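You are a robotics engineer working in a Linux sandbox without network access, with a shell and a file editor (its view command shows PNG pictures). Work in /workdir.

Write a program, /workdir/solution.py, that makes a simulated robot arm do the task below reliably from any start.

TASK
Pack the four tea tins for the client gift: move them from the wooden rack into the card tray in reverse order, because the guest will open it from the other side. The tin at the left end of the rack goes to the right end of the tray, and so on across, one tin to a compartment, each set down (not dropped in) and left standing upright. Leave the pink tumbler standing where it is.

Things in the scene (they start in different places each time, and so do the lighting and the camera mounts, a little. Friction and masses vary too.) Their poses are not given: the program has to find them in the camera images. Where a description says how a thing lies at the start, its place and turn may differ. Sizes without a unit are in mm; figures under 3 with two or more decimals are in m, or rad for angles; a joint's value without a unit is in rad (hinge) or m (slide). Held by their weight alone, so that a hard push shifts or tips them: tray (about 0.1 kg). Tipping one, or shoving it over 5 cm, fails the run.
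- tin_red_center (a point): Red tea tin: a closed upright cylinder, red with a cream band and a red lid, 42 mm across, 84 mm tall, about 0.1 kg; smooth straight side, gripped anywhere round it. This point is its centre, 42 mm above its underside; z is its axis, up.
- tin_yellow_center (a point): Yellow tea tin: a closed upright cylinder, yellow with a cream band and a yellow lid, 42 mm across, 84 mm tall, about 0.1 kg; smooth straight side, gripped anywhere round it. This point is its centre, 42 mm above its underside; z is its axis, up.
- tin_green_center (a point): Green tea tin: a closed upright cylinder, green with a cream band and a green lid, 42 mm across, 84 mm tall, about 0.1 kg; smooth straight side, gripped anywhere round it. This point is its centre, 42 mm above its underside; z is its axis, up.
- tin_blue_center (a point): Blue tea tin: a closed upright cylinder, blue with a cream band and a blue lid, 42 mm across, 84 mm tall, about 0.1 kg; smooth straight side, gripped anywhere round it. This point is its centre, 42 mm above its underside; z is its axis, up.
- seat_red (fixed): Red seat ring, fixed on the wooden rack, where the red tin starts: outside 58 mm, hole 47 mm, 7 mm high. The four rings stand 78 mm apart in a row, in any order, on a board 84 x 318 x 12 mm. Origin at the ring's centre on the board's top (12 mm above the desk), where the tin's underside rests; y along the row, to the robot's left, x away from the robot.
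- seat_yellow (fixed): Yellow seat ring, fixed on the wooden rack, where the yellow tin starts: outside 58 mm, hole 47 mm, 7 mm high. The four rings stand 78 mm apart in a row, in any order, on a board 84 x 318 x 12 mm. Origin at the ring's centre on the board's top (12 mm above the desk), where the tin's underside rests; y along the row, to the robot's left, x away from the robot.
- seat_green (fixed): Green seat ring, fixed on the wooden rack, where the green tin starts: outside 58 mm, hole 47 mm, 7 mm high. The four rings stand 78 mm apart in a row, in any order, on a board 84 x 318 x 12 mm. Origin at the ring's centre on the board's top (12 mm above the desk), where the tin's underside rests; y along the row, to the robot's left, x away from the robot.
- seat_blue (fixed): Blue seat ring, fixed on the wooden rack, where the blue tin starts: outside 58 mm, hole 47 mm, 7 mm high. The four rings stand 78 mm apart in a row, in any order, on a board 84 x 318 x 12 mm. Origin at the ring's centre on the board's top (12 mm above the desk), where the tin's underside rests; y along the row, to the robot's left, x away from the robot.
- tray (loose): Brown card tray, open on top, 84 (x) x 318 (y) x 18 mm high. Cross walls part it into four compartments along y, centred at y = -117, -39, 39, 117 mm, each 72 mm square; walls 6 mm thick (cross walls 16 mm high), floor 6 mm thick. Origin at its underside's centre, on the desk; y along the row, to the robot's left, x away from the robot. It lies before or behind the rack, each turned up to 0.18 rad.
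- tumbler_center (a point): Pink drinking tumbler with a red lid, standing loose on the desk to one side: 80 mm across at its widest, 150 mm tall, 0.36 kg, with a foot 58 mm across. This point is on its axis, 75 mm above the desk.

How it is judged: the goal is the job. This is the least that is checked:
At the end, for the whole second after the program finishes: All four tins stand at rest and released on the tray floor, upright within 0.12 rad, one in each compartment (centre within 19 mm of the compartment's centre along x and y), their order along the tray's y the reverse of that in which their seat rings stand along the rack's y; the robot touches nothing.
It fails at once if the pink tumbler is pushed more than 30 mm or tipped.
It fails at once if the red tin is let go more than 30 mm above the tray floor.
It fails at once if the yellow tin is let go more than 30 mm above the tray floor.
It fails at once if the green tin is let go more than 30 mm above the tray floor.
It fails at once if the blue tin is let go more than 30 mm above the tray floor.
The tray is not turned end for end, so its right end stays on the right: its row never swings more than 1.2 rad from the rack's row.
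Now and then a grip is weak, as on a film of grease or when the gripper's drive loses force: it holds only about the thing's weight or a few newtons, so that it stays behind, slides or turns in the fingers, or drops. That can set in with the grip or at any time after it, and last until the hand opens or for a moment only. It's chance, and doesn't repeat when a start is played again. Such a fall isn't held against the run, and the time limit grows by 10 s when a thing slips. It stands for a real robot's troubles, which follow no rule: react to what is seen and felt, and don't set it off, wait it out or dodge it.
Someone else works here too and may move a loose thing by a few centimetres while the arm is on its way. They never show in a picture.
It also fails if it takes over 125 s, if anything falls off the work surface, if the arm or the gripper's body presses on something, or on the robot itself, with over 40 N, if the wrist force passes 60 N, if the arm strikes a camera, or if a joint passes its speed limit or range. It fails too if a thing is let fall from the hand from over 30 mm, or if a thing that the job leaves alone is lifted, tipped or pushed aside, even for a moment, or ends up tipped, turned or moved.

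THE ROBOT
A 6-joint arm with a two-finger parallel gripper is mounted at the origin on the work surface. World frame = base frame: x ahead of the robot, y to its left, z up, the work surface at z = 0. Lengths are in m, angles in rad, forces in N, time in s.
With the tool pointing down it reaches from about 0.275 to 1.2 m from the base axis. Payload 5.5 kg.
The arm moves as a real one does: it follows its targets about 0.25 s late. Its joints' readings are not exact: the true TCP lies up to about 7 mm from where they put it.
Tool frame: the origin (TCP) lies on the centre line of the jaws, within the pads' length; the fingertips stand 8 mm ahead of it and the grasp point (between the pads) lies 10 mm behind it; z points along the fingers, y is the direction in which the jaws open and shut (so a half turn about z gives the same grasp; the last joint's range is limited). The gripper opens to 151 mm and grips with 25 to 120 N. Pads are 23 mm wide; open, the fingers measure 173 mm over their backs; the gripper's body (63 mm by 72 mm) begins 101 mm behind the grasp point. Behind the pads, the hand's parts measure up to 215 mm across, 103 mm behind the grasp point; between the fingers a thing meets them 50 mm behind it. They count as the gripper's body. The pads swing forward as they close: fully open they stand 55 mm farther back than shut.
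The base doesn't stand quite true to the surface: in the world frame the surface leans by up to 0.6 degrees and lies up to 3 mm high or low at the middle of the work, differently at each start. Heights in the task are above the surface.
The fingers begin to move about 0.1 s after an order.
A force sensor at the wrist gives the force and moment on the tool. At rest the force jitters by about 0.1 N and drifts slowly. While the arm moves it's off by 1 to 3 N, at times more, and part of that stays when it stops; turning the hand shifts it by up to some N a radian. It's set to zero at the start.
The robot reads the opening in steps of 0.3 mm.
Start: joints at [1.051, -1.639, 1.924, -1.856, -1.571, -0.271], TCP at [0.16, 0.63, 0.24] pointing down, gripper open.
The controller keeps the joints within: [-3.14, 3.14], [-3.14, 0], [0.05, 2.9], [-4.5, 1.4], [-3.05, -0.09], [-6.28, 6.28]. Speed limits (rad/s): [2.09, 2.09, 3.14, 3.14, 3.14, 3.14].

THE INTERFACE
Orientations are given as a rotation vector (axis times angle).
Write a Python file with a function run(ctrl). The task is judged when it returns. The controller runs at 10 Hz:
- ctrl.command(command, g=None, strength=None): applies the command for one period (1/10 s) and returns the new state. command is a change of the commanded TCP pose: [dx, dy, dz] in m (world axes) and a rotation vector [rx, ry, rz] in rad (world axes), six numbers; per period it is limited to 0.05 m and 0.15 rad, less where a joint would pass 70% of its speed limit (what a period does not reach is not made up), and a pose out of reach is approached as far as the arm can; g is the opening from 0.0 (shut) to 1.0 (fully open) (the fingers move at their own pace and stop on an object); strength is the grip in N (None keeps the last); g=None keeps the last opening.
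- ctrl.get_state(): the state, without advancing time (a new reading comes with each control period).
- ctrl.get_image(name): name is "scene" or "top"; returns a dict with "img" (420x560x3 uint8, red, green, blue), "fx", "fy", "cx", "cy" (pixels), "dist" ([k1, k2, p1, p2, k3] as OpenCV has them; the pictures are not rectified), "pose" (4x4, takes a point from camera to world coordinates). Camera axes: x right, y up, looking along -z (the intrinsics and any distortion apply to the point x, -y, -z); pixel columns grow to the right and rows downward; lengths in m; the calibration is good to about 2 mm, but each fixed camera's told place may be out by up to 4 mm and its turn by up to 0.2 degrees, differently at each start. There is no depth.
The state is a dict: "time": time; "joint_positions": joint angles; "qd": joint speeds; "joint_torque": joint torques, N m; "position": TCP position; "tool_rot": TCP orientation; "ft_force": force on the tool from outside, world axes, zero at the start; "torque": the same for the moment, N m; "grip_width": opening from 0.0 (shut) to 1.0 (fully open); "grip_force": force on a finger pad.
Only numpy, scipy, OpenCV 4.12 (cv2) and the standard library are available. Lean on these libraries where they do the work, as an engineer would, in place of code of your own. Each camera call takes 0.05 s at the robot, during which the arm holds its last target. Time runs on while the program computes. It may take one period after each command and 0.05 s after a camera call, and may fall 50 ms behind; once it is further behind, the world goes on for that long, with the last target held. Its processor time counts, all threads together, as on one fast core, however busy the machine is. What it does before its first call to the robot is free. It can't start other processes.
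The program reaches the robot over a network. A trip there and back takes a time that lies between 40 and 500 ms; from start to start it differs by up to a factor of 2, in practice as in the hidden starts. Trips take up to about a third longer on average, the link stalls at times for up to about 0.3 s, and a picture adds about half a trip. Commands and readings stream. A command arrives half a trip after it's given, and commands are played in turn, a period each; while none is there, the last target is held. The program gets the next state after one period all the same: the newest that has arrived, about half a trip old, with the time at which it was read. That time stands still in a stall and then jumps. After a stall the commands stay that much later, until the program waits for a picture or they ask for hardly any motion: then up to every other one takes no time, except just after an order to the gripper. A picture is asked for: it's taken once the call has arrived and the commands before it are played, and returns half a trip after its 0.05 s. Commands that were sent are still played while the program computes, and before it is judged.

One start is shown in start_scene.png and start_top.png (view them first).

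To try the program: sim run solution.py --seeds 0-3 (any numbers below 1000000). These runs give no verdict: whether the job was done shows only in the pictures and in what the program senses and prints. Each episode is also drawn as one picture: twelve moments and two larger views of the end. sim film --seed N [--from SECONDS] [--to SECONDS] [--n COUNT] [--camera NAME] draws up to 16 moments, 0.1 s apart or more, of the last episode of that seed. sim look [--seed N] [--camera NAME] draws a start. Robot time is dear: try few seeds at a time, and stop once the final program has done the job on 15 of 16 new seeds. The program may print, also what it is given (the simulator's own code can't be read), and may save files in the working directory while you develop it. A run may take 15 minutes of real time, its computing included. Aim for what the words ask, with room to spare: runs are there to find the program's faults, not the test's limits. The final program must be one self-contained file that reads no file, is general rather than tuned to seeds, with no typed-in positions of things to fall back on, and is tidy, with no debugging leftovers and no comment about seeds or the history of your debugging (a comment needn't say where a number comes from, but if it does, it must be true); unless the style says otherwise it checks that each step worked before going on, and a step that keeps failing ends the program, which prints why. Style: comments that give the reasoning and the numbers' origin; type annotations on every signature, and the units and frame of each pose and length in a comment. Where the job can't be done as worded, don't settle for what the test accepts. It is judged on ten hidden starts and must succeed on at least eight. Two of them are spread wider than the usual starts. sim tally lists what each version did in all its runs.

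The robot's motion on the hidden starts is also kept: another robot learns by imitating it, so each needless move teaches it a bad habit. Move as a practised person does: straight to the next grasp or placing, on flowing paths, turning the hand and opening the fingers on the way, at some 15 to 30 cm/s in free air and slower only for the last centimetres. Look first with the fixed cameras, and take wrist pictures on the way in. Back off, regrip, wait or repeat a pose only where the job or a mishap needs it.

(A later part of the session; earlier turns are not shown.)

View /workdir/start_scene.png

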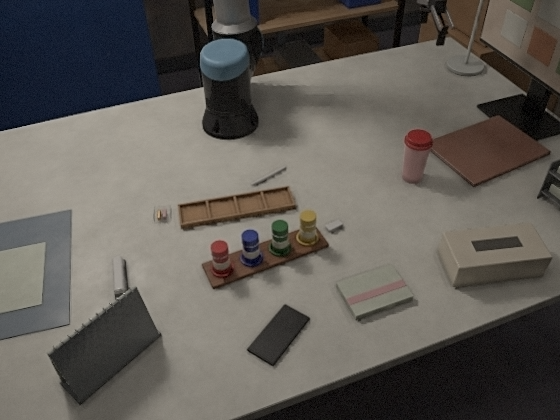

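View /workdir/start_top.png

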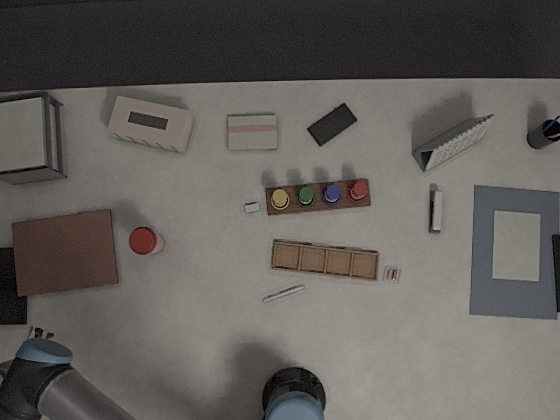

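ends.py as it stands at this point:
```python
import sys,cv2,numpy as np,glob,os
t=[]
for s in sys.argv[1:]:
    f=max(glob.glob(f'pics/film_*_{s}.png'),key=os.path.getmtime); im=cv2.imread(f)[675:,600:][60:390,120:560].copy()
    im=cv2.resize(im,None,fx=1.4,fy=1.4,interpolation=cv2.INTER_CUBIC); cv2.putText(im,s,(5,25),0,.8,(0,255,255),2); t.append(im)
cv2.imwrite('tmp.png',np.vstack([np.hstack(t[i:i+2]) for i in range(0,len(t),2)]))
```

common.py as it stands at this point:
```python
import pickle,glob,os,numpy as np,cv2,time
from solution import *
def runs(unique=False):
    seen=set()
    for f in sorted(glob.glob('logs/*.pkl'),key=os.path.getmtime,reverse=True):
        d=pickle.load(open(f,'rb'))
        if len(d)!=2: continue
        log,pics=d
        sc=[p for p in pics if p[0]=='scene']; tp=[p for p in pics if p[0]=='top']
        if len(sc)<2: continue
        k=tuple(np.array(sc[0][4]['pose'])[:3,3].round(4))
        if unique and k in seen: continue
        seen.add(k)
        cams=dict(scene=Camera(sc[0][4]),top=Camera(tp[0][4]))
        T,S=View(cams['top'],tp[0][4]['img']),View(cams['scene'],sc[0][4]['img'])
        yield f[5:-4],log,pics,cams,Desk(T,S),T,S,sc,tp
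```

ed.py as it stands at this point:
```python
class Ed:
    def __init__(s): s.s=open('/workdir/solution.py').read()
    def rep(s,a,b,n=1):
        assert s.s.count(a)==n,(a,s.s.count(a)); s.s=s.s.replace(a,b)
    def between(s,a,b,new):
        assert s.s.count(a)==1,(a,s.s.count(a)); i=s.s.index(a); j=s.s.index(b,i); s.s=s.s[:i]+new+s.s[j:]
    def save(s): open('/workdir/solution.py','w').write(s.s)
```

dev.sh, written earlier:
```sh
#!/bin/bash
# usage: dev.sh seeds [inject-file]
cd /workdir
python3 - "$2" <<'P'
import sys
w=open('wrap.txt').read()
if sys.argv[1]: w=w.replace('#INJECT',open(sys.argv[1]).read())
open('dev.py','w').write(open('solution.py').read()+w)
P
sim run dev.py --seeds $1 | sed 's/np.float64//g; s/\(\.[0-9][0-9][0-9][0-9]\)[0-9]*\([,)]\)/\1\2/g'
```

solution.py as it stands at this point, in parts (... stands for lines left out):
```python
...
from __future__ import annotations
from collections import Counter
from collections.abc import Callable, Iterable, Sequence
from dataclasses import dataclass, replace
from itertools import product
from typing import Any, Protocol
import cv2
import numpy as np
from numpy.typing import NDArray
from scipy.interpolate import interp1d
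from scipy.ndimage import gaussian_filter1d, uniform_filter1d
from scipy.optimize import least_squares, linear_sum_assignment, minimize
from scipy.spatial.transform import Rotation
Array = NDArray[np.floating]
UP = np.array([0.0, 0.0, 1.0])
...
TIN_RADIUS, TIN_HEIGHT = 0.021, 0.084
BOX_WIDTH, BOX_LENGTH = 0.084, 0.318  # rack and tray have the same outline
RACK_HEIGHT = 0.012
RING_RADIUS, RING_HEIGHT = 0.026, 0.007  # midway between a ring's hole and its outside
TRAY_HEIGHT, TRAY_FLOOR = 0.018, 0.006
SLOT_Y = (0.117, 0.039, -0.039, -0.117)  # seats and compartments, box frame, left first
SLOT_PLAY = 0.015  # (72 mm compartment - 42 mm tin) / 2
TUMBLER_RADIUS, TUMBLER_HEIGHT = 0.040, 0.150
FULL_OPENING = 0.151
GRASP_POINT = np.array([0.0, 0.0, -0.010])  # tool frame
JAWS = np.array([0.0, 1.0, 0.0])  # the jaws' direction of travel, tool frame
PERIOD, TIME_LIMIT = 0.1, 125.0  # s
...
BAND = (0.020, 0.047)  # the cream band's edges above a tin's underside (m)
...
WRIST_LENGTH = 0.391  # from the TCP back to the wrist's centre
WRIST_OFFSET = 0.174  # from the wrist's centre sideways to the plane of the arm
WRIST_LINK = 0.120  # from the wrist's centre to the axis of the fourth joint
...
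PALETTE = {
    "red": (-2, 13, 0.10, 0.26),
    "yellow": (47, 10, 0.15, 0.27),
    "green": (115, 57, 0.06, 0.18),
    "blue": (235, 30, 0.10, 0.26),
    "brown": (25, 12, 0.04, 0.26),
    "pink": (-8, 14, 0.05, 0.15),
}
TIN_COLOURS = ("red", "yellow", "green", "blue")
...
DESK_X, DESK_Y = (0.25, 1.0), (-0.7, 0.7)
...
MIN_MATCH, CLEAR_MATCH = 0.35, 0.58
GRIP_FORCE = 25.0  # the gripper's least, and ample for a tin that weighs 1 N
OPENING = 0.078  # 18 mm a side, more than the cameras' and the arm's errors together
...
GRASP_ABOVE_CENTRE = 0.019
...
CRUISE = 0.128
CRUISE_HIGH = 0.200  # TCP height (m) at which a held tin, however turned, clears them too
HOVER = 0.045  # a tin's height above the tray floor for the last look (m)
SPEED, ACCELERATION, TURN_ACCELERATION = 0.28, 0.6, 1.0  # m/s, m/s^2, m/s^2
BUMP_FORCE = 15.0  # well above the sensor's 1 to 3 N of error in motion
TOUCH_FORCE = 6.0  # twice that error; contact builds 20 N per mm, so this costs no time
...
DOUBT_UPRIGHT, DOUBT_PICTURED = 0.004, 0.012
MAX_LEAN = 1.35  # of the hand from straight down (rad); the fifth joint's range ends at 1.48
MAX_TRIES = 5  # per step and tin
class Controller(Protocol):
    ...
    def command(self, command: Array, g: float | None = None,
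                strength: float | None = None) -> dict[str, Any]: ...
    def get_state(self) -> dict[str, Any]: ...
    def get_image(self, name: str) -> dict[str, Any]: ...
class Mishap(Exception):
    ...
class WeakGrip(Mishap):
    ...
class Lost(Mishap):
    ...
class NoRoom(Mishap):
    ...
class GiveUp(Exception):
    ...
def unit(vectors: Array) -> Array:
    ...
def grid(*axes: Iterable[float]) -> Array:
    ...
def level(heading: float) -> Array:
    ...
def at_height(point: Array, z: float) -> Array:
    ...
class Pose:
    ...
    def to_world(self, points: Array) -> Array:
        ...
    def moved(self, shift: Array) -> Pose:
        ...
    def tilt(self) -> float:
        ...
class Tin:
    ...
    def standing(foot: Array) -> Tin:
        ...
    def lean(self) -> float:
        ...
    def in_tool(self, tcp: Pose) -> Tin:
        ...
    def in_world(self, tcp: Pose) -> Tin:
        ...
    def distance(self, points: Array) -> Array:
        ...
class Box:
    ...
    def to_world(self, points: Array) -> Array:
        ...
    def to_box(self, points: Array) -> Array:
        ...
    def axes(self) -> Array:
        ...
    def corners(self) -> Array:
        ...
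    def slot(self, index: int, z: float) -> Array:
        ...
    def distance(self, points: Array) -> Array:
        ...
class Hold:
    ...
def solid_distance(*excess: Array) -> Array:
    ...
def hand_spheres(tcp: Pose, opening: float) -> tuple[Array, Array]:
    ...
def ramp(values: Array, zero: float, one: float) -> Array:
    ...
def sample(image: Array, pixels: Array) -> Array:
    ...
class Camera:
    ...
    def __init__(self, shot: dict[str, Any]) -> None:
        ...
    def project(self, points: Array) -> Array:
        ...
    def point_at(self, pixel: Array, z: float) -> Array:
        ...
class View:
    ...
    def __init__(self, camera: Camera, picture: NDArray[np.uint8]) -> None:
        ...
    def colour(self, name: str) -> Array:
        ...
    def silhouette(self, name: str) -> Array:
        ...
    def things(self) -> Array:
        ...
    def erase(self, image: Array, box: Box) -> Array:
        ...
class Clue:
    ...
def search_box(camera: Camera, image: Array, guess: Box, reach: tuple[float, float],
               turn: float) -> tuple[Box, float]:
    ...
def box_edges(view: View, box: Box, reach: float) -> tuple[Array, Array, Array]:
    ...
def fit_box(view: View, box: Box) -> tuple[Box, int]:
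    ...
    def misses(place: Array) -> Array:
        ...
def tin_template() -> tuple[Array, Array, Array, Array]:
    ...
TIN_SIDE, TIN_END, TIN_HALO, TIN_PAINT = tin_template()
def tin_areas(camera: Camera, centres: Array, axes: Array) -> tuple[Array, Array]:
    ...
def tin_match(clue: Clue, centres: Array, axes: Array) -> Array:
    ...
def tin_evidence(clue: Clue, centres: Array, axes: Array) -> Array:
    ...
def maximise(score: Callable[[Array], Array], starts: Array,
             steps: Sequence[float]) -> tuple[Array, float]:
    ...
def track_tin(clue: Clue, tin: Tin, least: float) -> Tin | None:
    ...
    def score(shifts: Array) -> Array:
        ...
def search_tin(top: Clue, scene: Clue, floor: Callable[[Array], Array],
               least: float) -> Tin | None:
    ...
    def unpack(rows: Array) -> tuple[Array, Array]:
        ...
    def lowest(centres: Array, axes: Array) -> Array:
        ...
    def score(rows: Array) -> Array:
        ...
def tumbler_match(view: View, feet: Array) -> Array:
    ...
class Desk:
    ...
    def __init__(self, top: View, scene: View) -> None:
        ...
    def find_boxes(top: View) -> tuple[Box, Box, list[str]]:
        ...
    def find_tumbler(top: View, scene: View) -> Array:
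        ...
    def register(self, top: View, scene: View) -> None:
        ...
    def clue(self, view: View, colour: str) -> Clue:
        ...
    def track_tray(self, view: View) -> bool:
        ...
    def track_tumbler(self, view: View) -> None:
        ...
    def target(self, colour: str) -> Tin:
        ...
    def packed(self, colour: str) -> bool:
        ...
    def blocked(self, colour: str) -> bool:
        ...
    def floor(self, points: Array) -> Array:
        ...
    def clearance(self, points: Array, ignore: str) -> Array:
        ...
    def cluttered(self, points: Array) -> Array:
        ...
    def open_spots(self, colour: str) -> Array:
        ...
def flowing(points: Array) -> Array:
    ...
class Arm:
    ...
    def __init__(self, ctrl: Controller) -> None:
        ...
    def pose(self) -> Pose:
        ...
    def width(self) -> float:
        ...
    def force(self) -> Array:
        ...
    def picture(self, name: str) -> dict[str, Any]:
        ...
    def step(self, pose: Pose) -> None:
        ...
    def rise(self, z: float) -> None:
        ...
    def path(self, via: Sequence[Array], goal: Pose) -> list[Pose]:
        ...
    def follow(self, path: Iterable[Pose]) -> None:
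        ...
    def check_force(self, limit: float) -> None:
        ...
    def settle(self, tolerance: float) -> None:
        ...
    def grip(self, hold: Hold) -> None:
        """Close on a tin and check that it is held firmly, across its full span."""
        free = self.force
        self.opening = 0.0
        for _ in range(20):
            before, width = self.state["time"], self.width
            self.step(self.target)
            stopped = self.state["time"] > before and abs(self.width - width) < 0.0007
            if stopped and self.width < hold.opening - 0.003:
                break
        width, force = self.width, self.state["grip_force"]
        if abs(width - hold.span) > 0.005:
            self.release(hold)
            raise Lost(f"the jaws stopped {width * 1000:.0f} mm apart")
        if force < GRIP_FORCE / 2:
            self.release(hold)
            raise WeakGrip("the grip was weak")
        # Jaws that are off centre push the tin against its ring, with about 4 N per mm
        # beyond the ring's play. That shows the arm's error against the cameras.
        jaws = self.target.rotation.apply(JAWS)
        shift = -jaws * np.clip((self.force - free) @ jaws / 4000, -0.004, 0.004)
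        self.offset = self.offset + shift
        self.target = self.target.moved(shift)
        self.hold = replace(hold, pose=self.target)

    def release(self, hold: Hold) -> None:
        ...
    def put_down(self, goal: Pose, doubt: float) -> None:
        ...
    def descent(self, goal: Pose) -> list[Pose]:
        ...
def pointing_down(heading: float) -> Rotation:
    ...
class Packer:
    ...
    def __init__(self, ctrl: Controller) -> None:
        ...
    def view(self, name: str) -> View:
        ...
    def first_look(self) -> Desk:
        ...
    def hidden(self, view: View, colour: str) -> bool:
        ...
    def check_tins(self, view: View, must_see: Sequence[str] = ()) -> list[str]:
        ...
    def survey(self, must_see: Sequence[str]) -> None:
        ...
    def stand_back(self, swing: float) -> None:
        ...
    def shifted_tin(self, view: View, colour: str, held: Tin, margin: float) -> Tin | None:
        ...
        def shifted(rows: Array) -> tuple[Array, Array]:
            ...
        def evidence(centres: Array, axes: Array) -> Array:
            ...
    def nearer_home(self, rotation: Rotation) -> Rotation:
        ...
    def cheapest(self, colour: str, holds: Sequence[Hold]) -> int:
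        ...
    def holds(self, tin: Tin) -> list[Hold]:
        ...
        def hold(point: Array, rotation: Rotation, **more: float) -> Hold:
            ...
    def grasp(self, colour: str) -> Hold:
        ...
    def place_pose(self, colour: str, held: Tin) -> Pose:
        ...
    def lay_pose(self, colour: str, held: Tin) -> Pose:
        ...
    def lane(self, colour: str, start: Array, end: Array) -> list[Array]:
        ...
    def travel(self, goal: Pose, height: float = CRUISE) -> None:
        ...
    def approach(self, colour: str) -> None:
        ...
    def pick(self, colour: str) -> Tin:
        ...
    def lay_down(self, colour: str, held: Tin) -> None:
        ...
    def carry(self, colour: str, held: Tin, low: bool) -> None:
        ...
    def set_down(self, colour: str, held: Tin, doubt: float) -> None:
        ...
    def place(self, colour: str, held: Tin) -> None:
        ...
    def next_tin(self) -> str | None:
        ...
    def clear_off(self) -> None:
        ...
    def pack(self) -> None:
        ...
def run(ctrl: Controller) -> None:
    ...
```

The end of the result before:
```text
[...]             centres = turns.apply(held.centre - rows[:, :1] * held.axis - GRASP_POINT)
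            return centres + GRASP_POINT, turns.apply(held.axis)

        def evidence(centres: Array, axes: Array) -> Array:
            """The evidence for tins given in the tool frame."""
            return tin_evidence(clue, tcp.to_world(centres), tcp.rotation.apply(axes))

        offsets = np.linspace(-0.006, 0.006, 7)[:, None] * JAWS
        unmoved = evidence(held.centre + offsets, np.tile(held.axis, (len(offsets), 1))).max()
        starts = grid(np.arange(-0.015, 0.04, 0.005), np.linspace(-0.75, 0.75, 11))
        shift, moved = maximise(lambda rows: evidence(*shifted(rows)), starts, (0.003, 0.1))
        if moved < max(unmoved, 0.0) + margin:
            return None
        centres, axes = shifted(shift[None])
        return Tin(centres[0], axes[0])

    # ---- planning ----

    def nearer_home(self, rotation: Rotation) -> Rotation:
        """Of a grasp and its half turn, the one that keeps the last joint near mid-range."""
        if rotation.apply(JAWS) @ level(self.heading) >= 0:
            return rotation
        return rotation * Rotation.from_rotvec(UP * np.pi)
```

```bash
cd /workdir && sim run solution.py --seeds 108-111 | grep -v drawn && python3 ends.py 108 109 110 111
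```

View /workdir/tmp.png

```text
seed 108: ran (34.05 s, 0.21 s of it while the program computed)
  peaks (forces smoothed over 0.04 s; joint_speed as a share of its limit): {'wrist_N': 17.79, 'joint_speed': 0.25}
  printed:
    All four tins are seen standing in the tray, in reverse order.
seed 109: ran (41.71 s, 0.23 s of it while the program computed)
  peaks (forces smoothed over 0.04 s; joint_speed as a share of its limit): {'wrist_N': 28.08, 'joint_speed': 0.25}
  printed:
    All four tins are seen standing in the tray, in reverse order.
seed 110: ran (38.71 s, 0.14 s of it while the program computed)
  peaks (forces smoothed over 0.04 s; joint_speed as a share of its limit): {'wrist_N': 25.55, 'joint_speed': 0.26}
  printed:
    The blue tin has shifted in the fingers.
    All four tins are seen standing in the tray, in reverse order.
seed 111: ran (47.18 s, 0.56 s of it while the program computed)
  peaks (forces smoothed over 0.04 s; joint_speed as a share of its limit): {'wrist_N': 20.4, 'joint_speed': 0.33}
  printed:
    While moving the blue tin, the grip went weak.
    While moving the blue tin, the jaws stopped 74 mm apart.
    All four tins are seen standing in the tray, in reverse order.
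4 run
```

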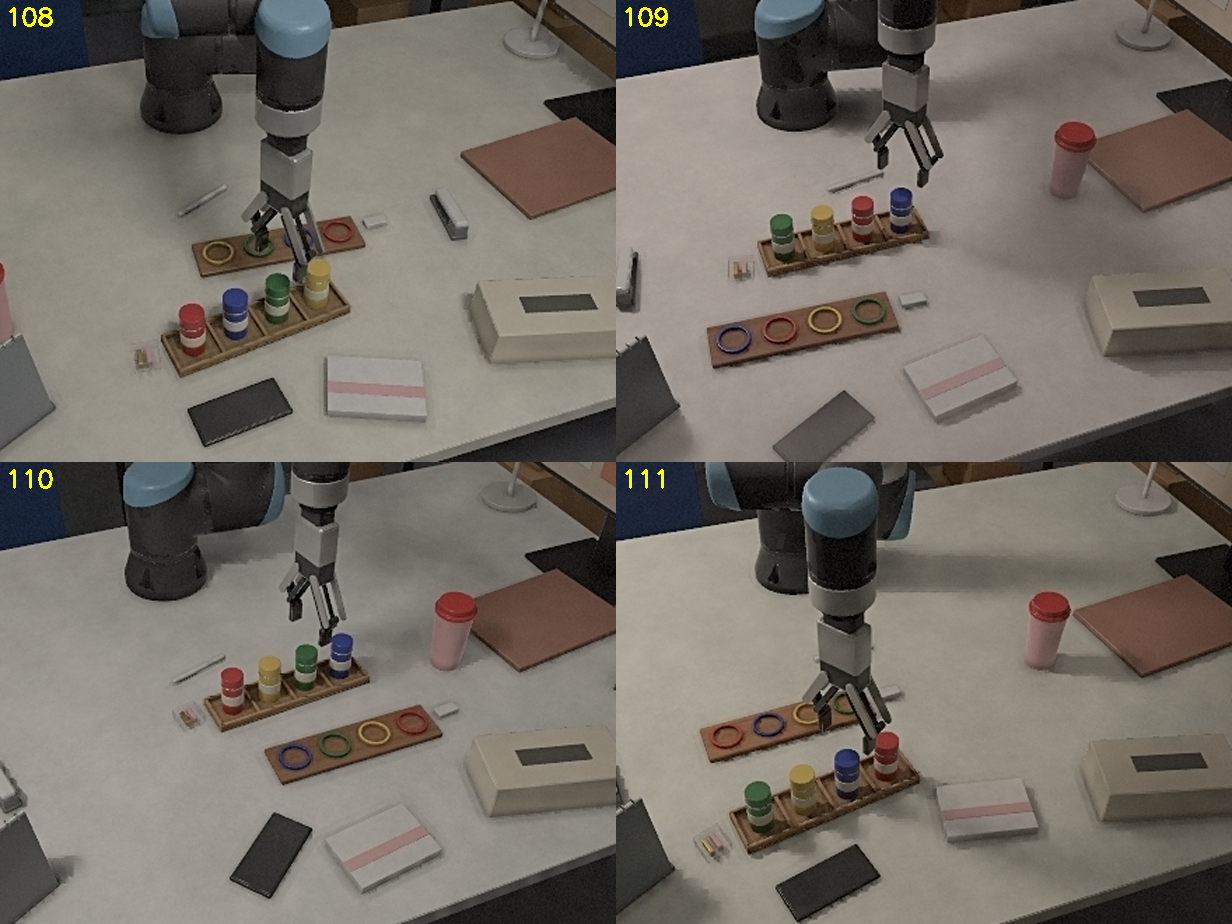

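```bash
cd /workdir && ./dev.sh 110 && python3 t32.py | head -4 && python3 - <<'P'
import os,sys; os.chdir('/workdir'); sys.path.insert(0,'.')
from common import *
fr=[]
for f,log,pics,cams,D,T,S,sc,tp in runs():
    fr+=[st['grip_force'] for c,g,st in log if st['grip_width']*.151>.05 and st['grip_width']*.151<.08]
print(np.percentile(fr,[50,99,99.9,100]))
f,log,pics,cams,D,T,S,sc,tp=next(runs())
ims=[]
for p in sc[1:]:
    if log[p[1]-1][1]==0:
        P=Pose(np.array(p[3]['position']),Rotation.from_rotvec(p[3]['tool_rot'])); v=View(cams['scene'],p[4]['img'])
        u,w=v.camera.project(P.position).astype(int); sl=np.s_[w-35:w+35,u-35:u+35]
        ims.append(np.vstack([np.clip(v.rgb[sl]*330,0,255),np.dstack([v.silhouette('blue')[sl]*255]*3)]))
cv2.imwrite('tmp.png',cv2.resize(np.hstack(ims).astype(np.uint8),None,fx=4,fy=4,interpolation=cv2.INTER_NEAREST)[...,::-1])
P
```

View /workdir/tmp.png

```text
seed 110: ran (37.88 s, 0.23 s of it while the program computed)
  peaks (forces smoothed over 0.04 s; joint_speed as a share of its limit): {'wrist_N': 22.31, 'joint_speed': 0.26}
  printed:
    5.5 DBG grip (array([634.6, 281. ,  63. ]), 0.0, 0.042)
    14.1 DBG grip (array([635.,  47.,  63.]), 0.0, 0.042)
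    22.3 DBG grip (array([634.8, 203. ,  63. ]), 0.0, 0.042)
    30.6 DBG grip (array([634.9, 125. ,  63. ]), 0.0, 0.042)
    36.3 DBG survey {}
    36.3 All four tins are seen standing in the tray, in reverse order.
    END  red top [-2.8  1.2] scene [-3.2  1.8]; yellow top [-2.8 -1. ] scene [-0.4 -0.9]; green top None scene [-1.4 -2. ]; blue top None scene [-3.7 -2.4];
    /workdir/logs/r83049249.pkl
seed 110 drawn, picture: /workdir/pics/film_81_110.png
1 run
150
(0.073, 'r46197726', 'red', 0.19, -6, 0.01)
(0.069, 'r49167347', 'red', 0.2, -6, 0.04)
(0.059, 'r49157444', 'red', 0.34, 1, 0.13)
[0.         0.         0.14185745 1.20934322]
```

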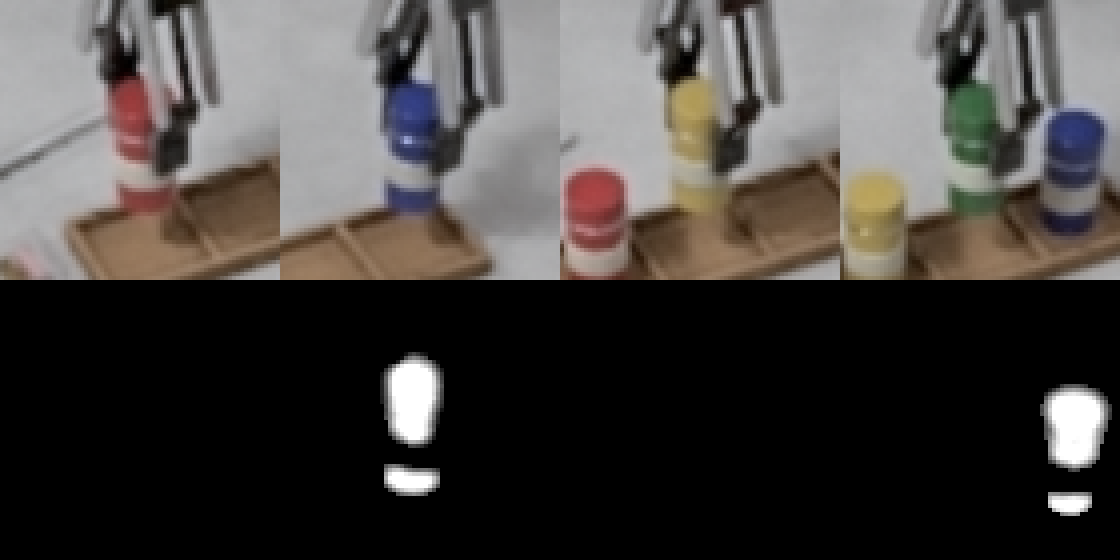

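```bash
cd /workdir && python3 - <<'P'
from ed import Ed
e=Ed()
e.rep('''            if stopped and self.width < hold.opening - 0.003:
                break
''','''            # Jaws also stand still before they start and as they turn round, but feel nothing.
            if stopped and (self.state["grip_force"] > 2.0 or self.width < hold.span + 0.002):
                break
''')
e.save()
P
awk 'length>100{print FNR": "length}' solution.py; sim run solution.py --seeds 112-115 | grep -v drawn && python3 ends.py 112 113 114 115
```

View /workdir/tmp.png

```text
seed 112: ran (33.93 s, 0.18 s of it while the program computed)
  peaks (forces smoothed over 0.04 s; joint_speed as a share of its limit): {'wrist_N': 22.08, 'joint_speed': 0.25}
  printed:
    All four tins are seen standing in the tray, in reverse order.
seed 113: ran (36.73 s, 0.18 s of it while the program computed)
  peaks (forces smoothed over 0.04 s; joint_speed as a share of its limit): {'wrist_N': 22.03, 'joint_speed': 0.29}
  printed:
    All four tins are seen standing in the tray, in reverse order.
seed 114: ran (37.98 s, 0.19 s of it while the program computed)
  peaks (forces smoothed over 0.04 s; joint_speed as a share of its limit): {'wrist_N': 19.46, 'joint_speed': 0.28}
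  printed:
    All four tins are seen standing in the tray, in reverse order.
seed 115: ran (36.17 s, 0.19 s of it while the program computed)
  peaks (forces smoothed over 0.04 s; joint_speed as a share of its limit): {'wrist_N': 19.25, 'joint_speed': 0.26}
  printed:
    All four tins are seen standing in the tray, in reverse order.
4 run
```

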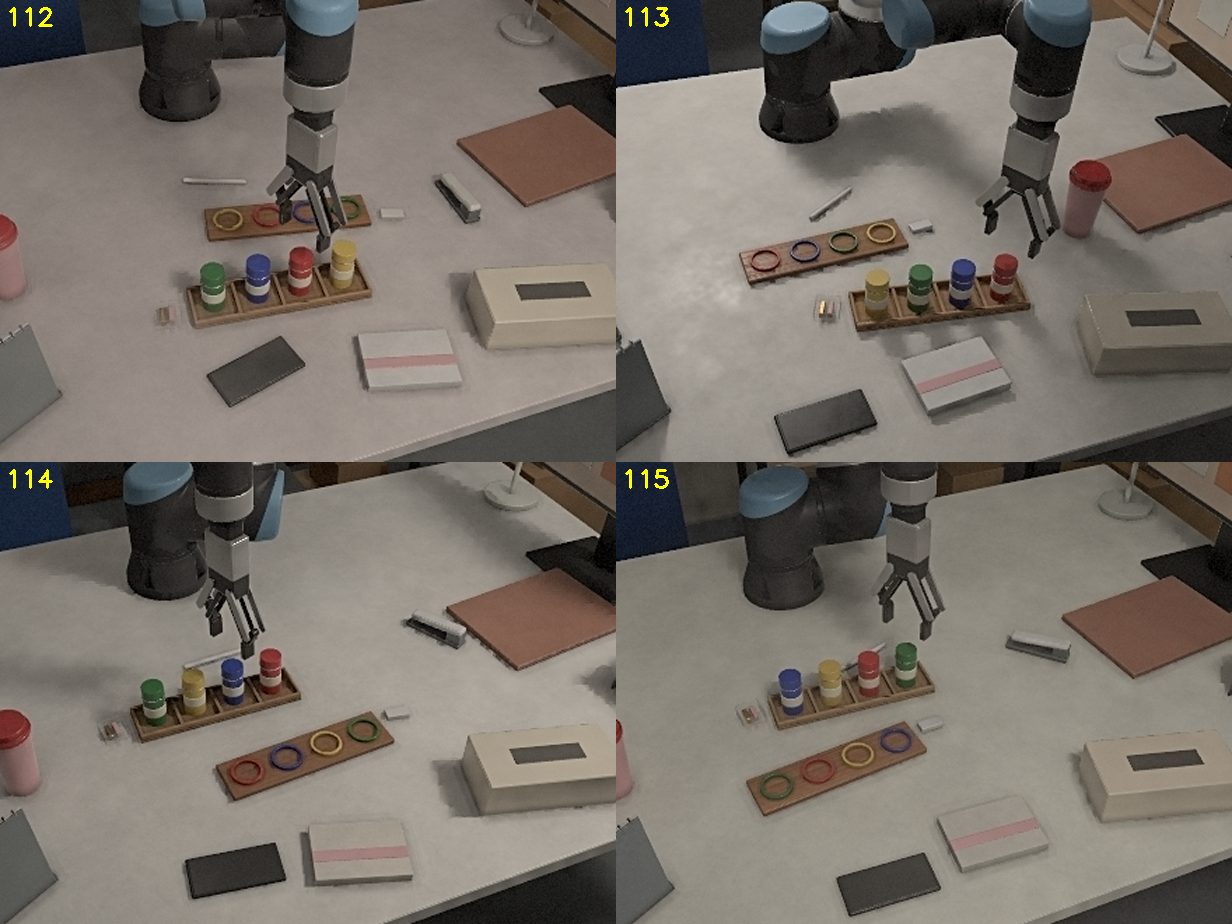

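```bash
cd /workdir && sim run solution.py --seeds 116-119 | grep -v drawn && python3 ends.py 116 117 118 119
```

View /workdir/tmp.png

```text
seed 116: ran (36.41 s, 0.15 s of it while the program computed)
  peaks (forces smoothed over 0.04 s; joint_speed as a share of its limit): {'wrist_N': 25.61, 'joint_speed': 0.24}
  printed:
    All four tins are seen standing in the tray, in reverse order.
seed 117: ran (34.93 s, 0.13 s of it while the program computed)
  peaks (forces smoothed over 0.04 s; joint_speed as a share of its limit): {'wrist_N': 22.15, 'joint_speed': 0.26}
  printed:
    All four tins are seen standing in the tray, in reverse order.
seed 118: ran (37.21 s, 0.13 s of it while the program computed)
  peaks (forces smoothed over 0.04 s; joint_speed as a share of its limit): {'wrist_N': 19.78, 'joint_speed': 0.26}
  printed:
    All four tins are seen standing in the tray, in reverse order.
seed 119: ran (35.93 s, 0.13 s of it while the program computed)
  peaks (forces smoothed over 0.04 s; joint_speed as a share of its limit): {'wrist_N': 19.86, 'joint_speed': 0.27}
  printed:
    All four tins are seen standing in the tray, in reverse order.
4 run
```

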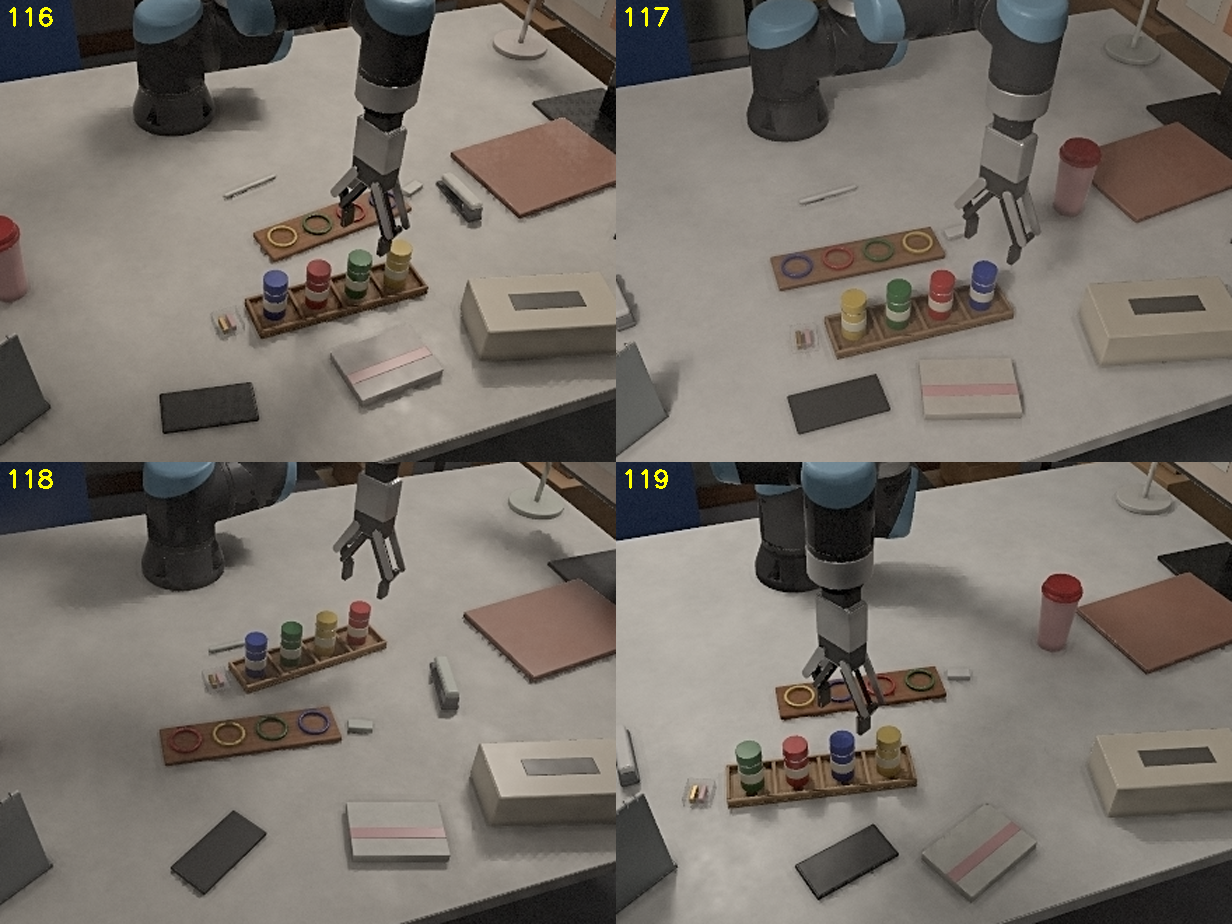

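```bash
cd /workdir && sim run solution.py --seeds 120-123 | grep -v drawn && python3 ends.py 120 121 122 123
```

View /workdir/tmp.png

```text
seed 120: ran (39.94 s, 0.2 s of it while the program computed)
  peaks (forces smoothed over 0.04 s; joint_speed as a share of its limit): {'wrist_N': 22.53, 'joint_speed': 0.33}
  printed:
    All four tins are seen standing in the tray, in reverse order.
seed 121: ran (35.68 s, 0.21 s of it while the program computed)
  peaks (forces smoothed over 0.04 s; joint_speed as a share of its limit): {'wrist_N': 22.56, 'joint_speed': 0.29}
  printed:
    All four tins are seen standing in the tray, in reverse order.
seed 122: ran (36.25 s, 0.19 s of it while the program computed)
  peaks (forces smoothed over 0.04 s; joint_speed as a share of its limit): {'wrist_N': 20.24, 'joint_speed': 0.29}
  printed:
    All four tins are seen standing in the tray, in reverse order.
seed 123: ran (38.74 s, 0.25 s of it while the program computed)
  peaks (forces smoothed over 0.04 s; joint_speed as a share of its limit): {'wrist_N': 26.44, 'joint_speed': 0.26}
  printed:
    All four tins are seen standing in the tray, in reverse order.
4 run
```

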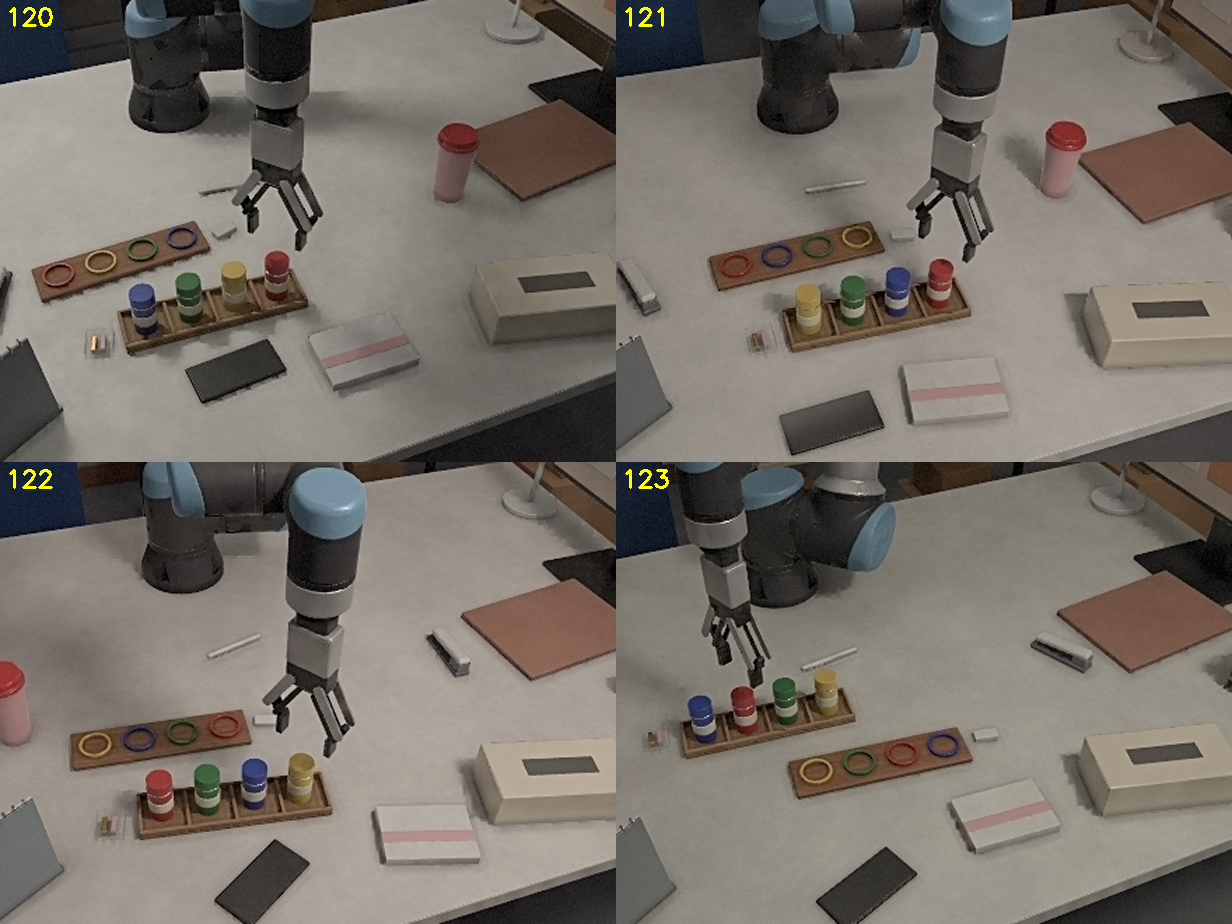

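```bash
cd /workdir && sim run solution.py --seeds 124-127 | grep -v drawn && python3 ends.py 124 125 126 127; sim tally | tail -12
```

View /workdir/tmp.png

```text
seed 124: ran (38.48 s, 0.24 s of it while the program computed)
  peaks (forces smoothed over 0.04 s; joint_speed as a share of its limit): {'wrist_N': 32.08, 'joint_speed': 0.28}
  printed:
    While moving the red tin, the grip went weak.
    All four tins are seen standing in the tray, in reverse order.
seed 125: ran (35.08 s, 0.3 s of it while the program computed)
  peaks (forces smoothed over 0.04 s; joint_speed as a share of its limit): {'wrist_N': 20.66, 'joint_speed': 0.25}
  printed:
    While moving the yellow tin, the grip went weak.
    All four tins are seen standing in the tray, in reverse order.
seed 126: ran (35.33 s, 0.3 s of it while the program computed)
  peaks (forces smoothed over 0.04 s; joint_speed as a share of its limit): {'wrist_N': 25.47, 'joint_speed': 0.24}
  printed:
    All four tins are seen standing in the tray, in reverse order.
seed 127: ran (35.9 s, 0.37 s of it while the program computed)
  peaks (forces smoothed over 0.04 s; joint_speed as a share of its limit): {'wrist_N': 19.91, 'joint_speed': 0.27}
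  printed:
    While moving the red tin, the grip went weak.
    All four tins are seen standing in the tray, in reverse order.
4 run
version 11, dev.py: 8 runs, on seeds 13-20; peak wrist force 29 N, highest fall 56 mm, largest shift of a thing to be left alone 0 mm
version 12, dev.py: 3 runs, on seeds 14,18-19; peak wrist force 22 N, highest fall 47 mm, largest shift of a thing to be left alone 0 mm
version 13, dev.py: 3 runs, on seeds 21-23; peak wrist force 25 N, highest fall 55 mm, largest shift of a thing to be left alone 0 mm
version 14, dev.py: 3 runs, on seeds 24-26; peak wrist force 26 N, highest fall 0 mm, largest shift of a thing to be left alone 0 mm
version 15, solution.py: 4 runs, on seeds 100-103; peak wrist force 24 N, highest fall 4 mm, largest shift of a thing to be left alone 0 mm
version 16, dev.py: 1 runs, on seeds 103; peak wrist force 20 N, highest fall 0 mm, largest shift of a thing to be left alone 0 mm
version 17, dev.py: 1 runs, on seeds 103; peak wrist force 20 N, highest fall 0 mm, largest shift of a thing to be left alone 0 mm
version 18, solution.py: 4 runs, on seeds 104-107; peak wrist force 24 N, highest fall 0 mm, largest shift of a thing to be left alone 0 mm
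version 19, dev.py: 1 runs, on seeds 107; peak wrist force 24 N, highest fall 0 mm, largest shift of a thing to be left alone 0 mm
version 20, solution.py: 4 runs, on seeds 108-111; peak wrist force 28 N, highest fall 0 mm, largest shift of a thing to be left alone 0 mm
version 21, dev.py: 1 runs, on seeds 110; peak wrist force 22 N, highest fall 0 mm, largest shift of a thing to be left alone 0 mm
version 22, solution.py as it stands: 16 runs, on seeds 112-127; peak wrist force 32 N, highest fall 0 mm, largest shift of a thing to be left alone 0 mm
```

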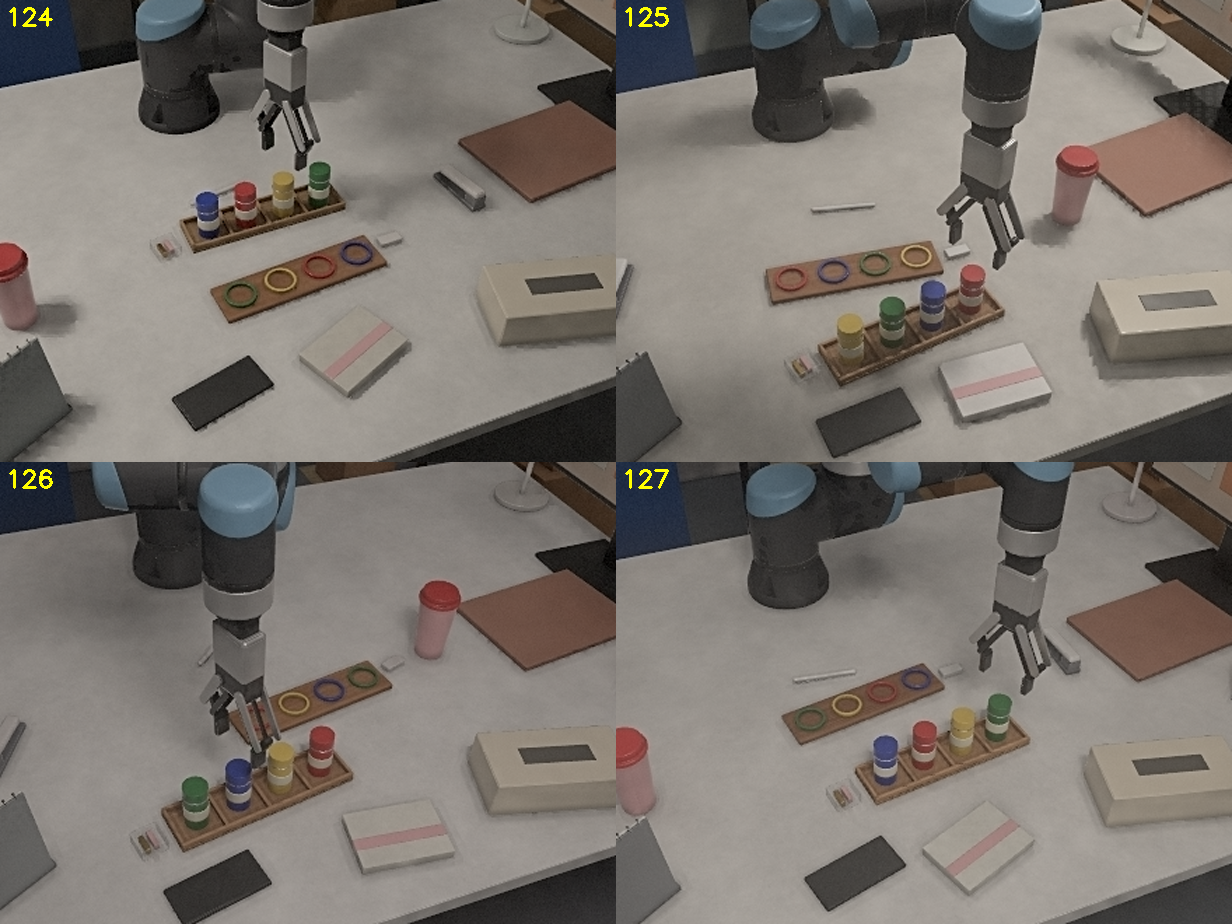

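```bash
cd /workdir && grep -nEi "dbg|seed|debug|open\(|pickle|todo" solution.py; grep -n "^import\|^from" solution.py; wc -l solution.py
```

```text
16:from __future__ import annotations
18:from collections import Counter
19:from collections.abc import Callable, Iterable, Sequence
20:from dataclasses import dataclass, replace
21:from itertools import product
22:from typing import Any, Protocol
24:import cv2
25:import numpy as np
26:from numpy.typing import NDArray
27:from scipy.interpolate import interp1d
28:from scipy.ndimage import gaussian_filter1d, uniform_filter1d
29:from scipy.optimize import least_squares, linear_sum_assignment, minimize
30:from scipy.spatial.transform import Rotation
1396 solution.py
```

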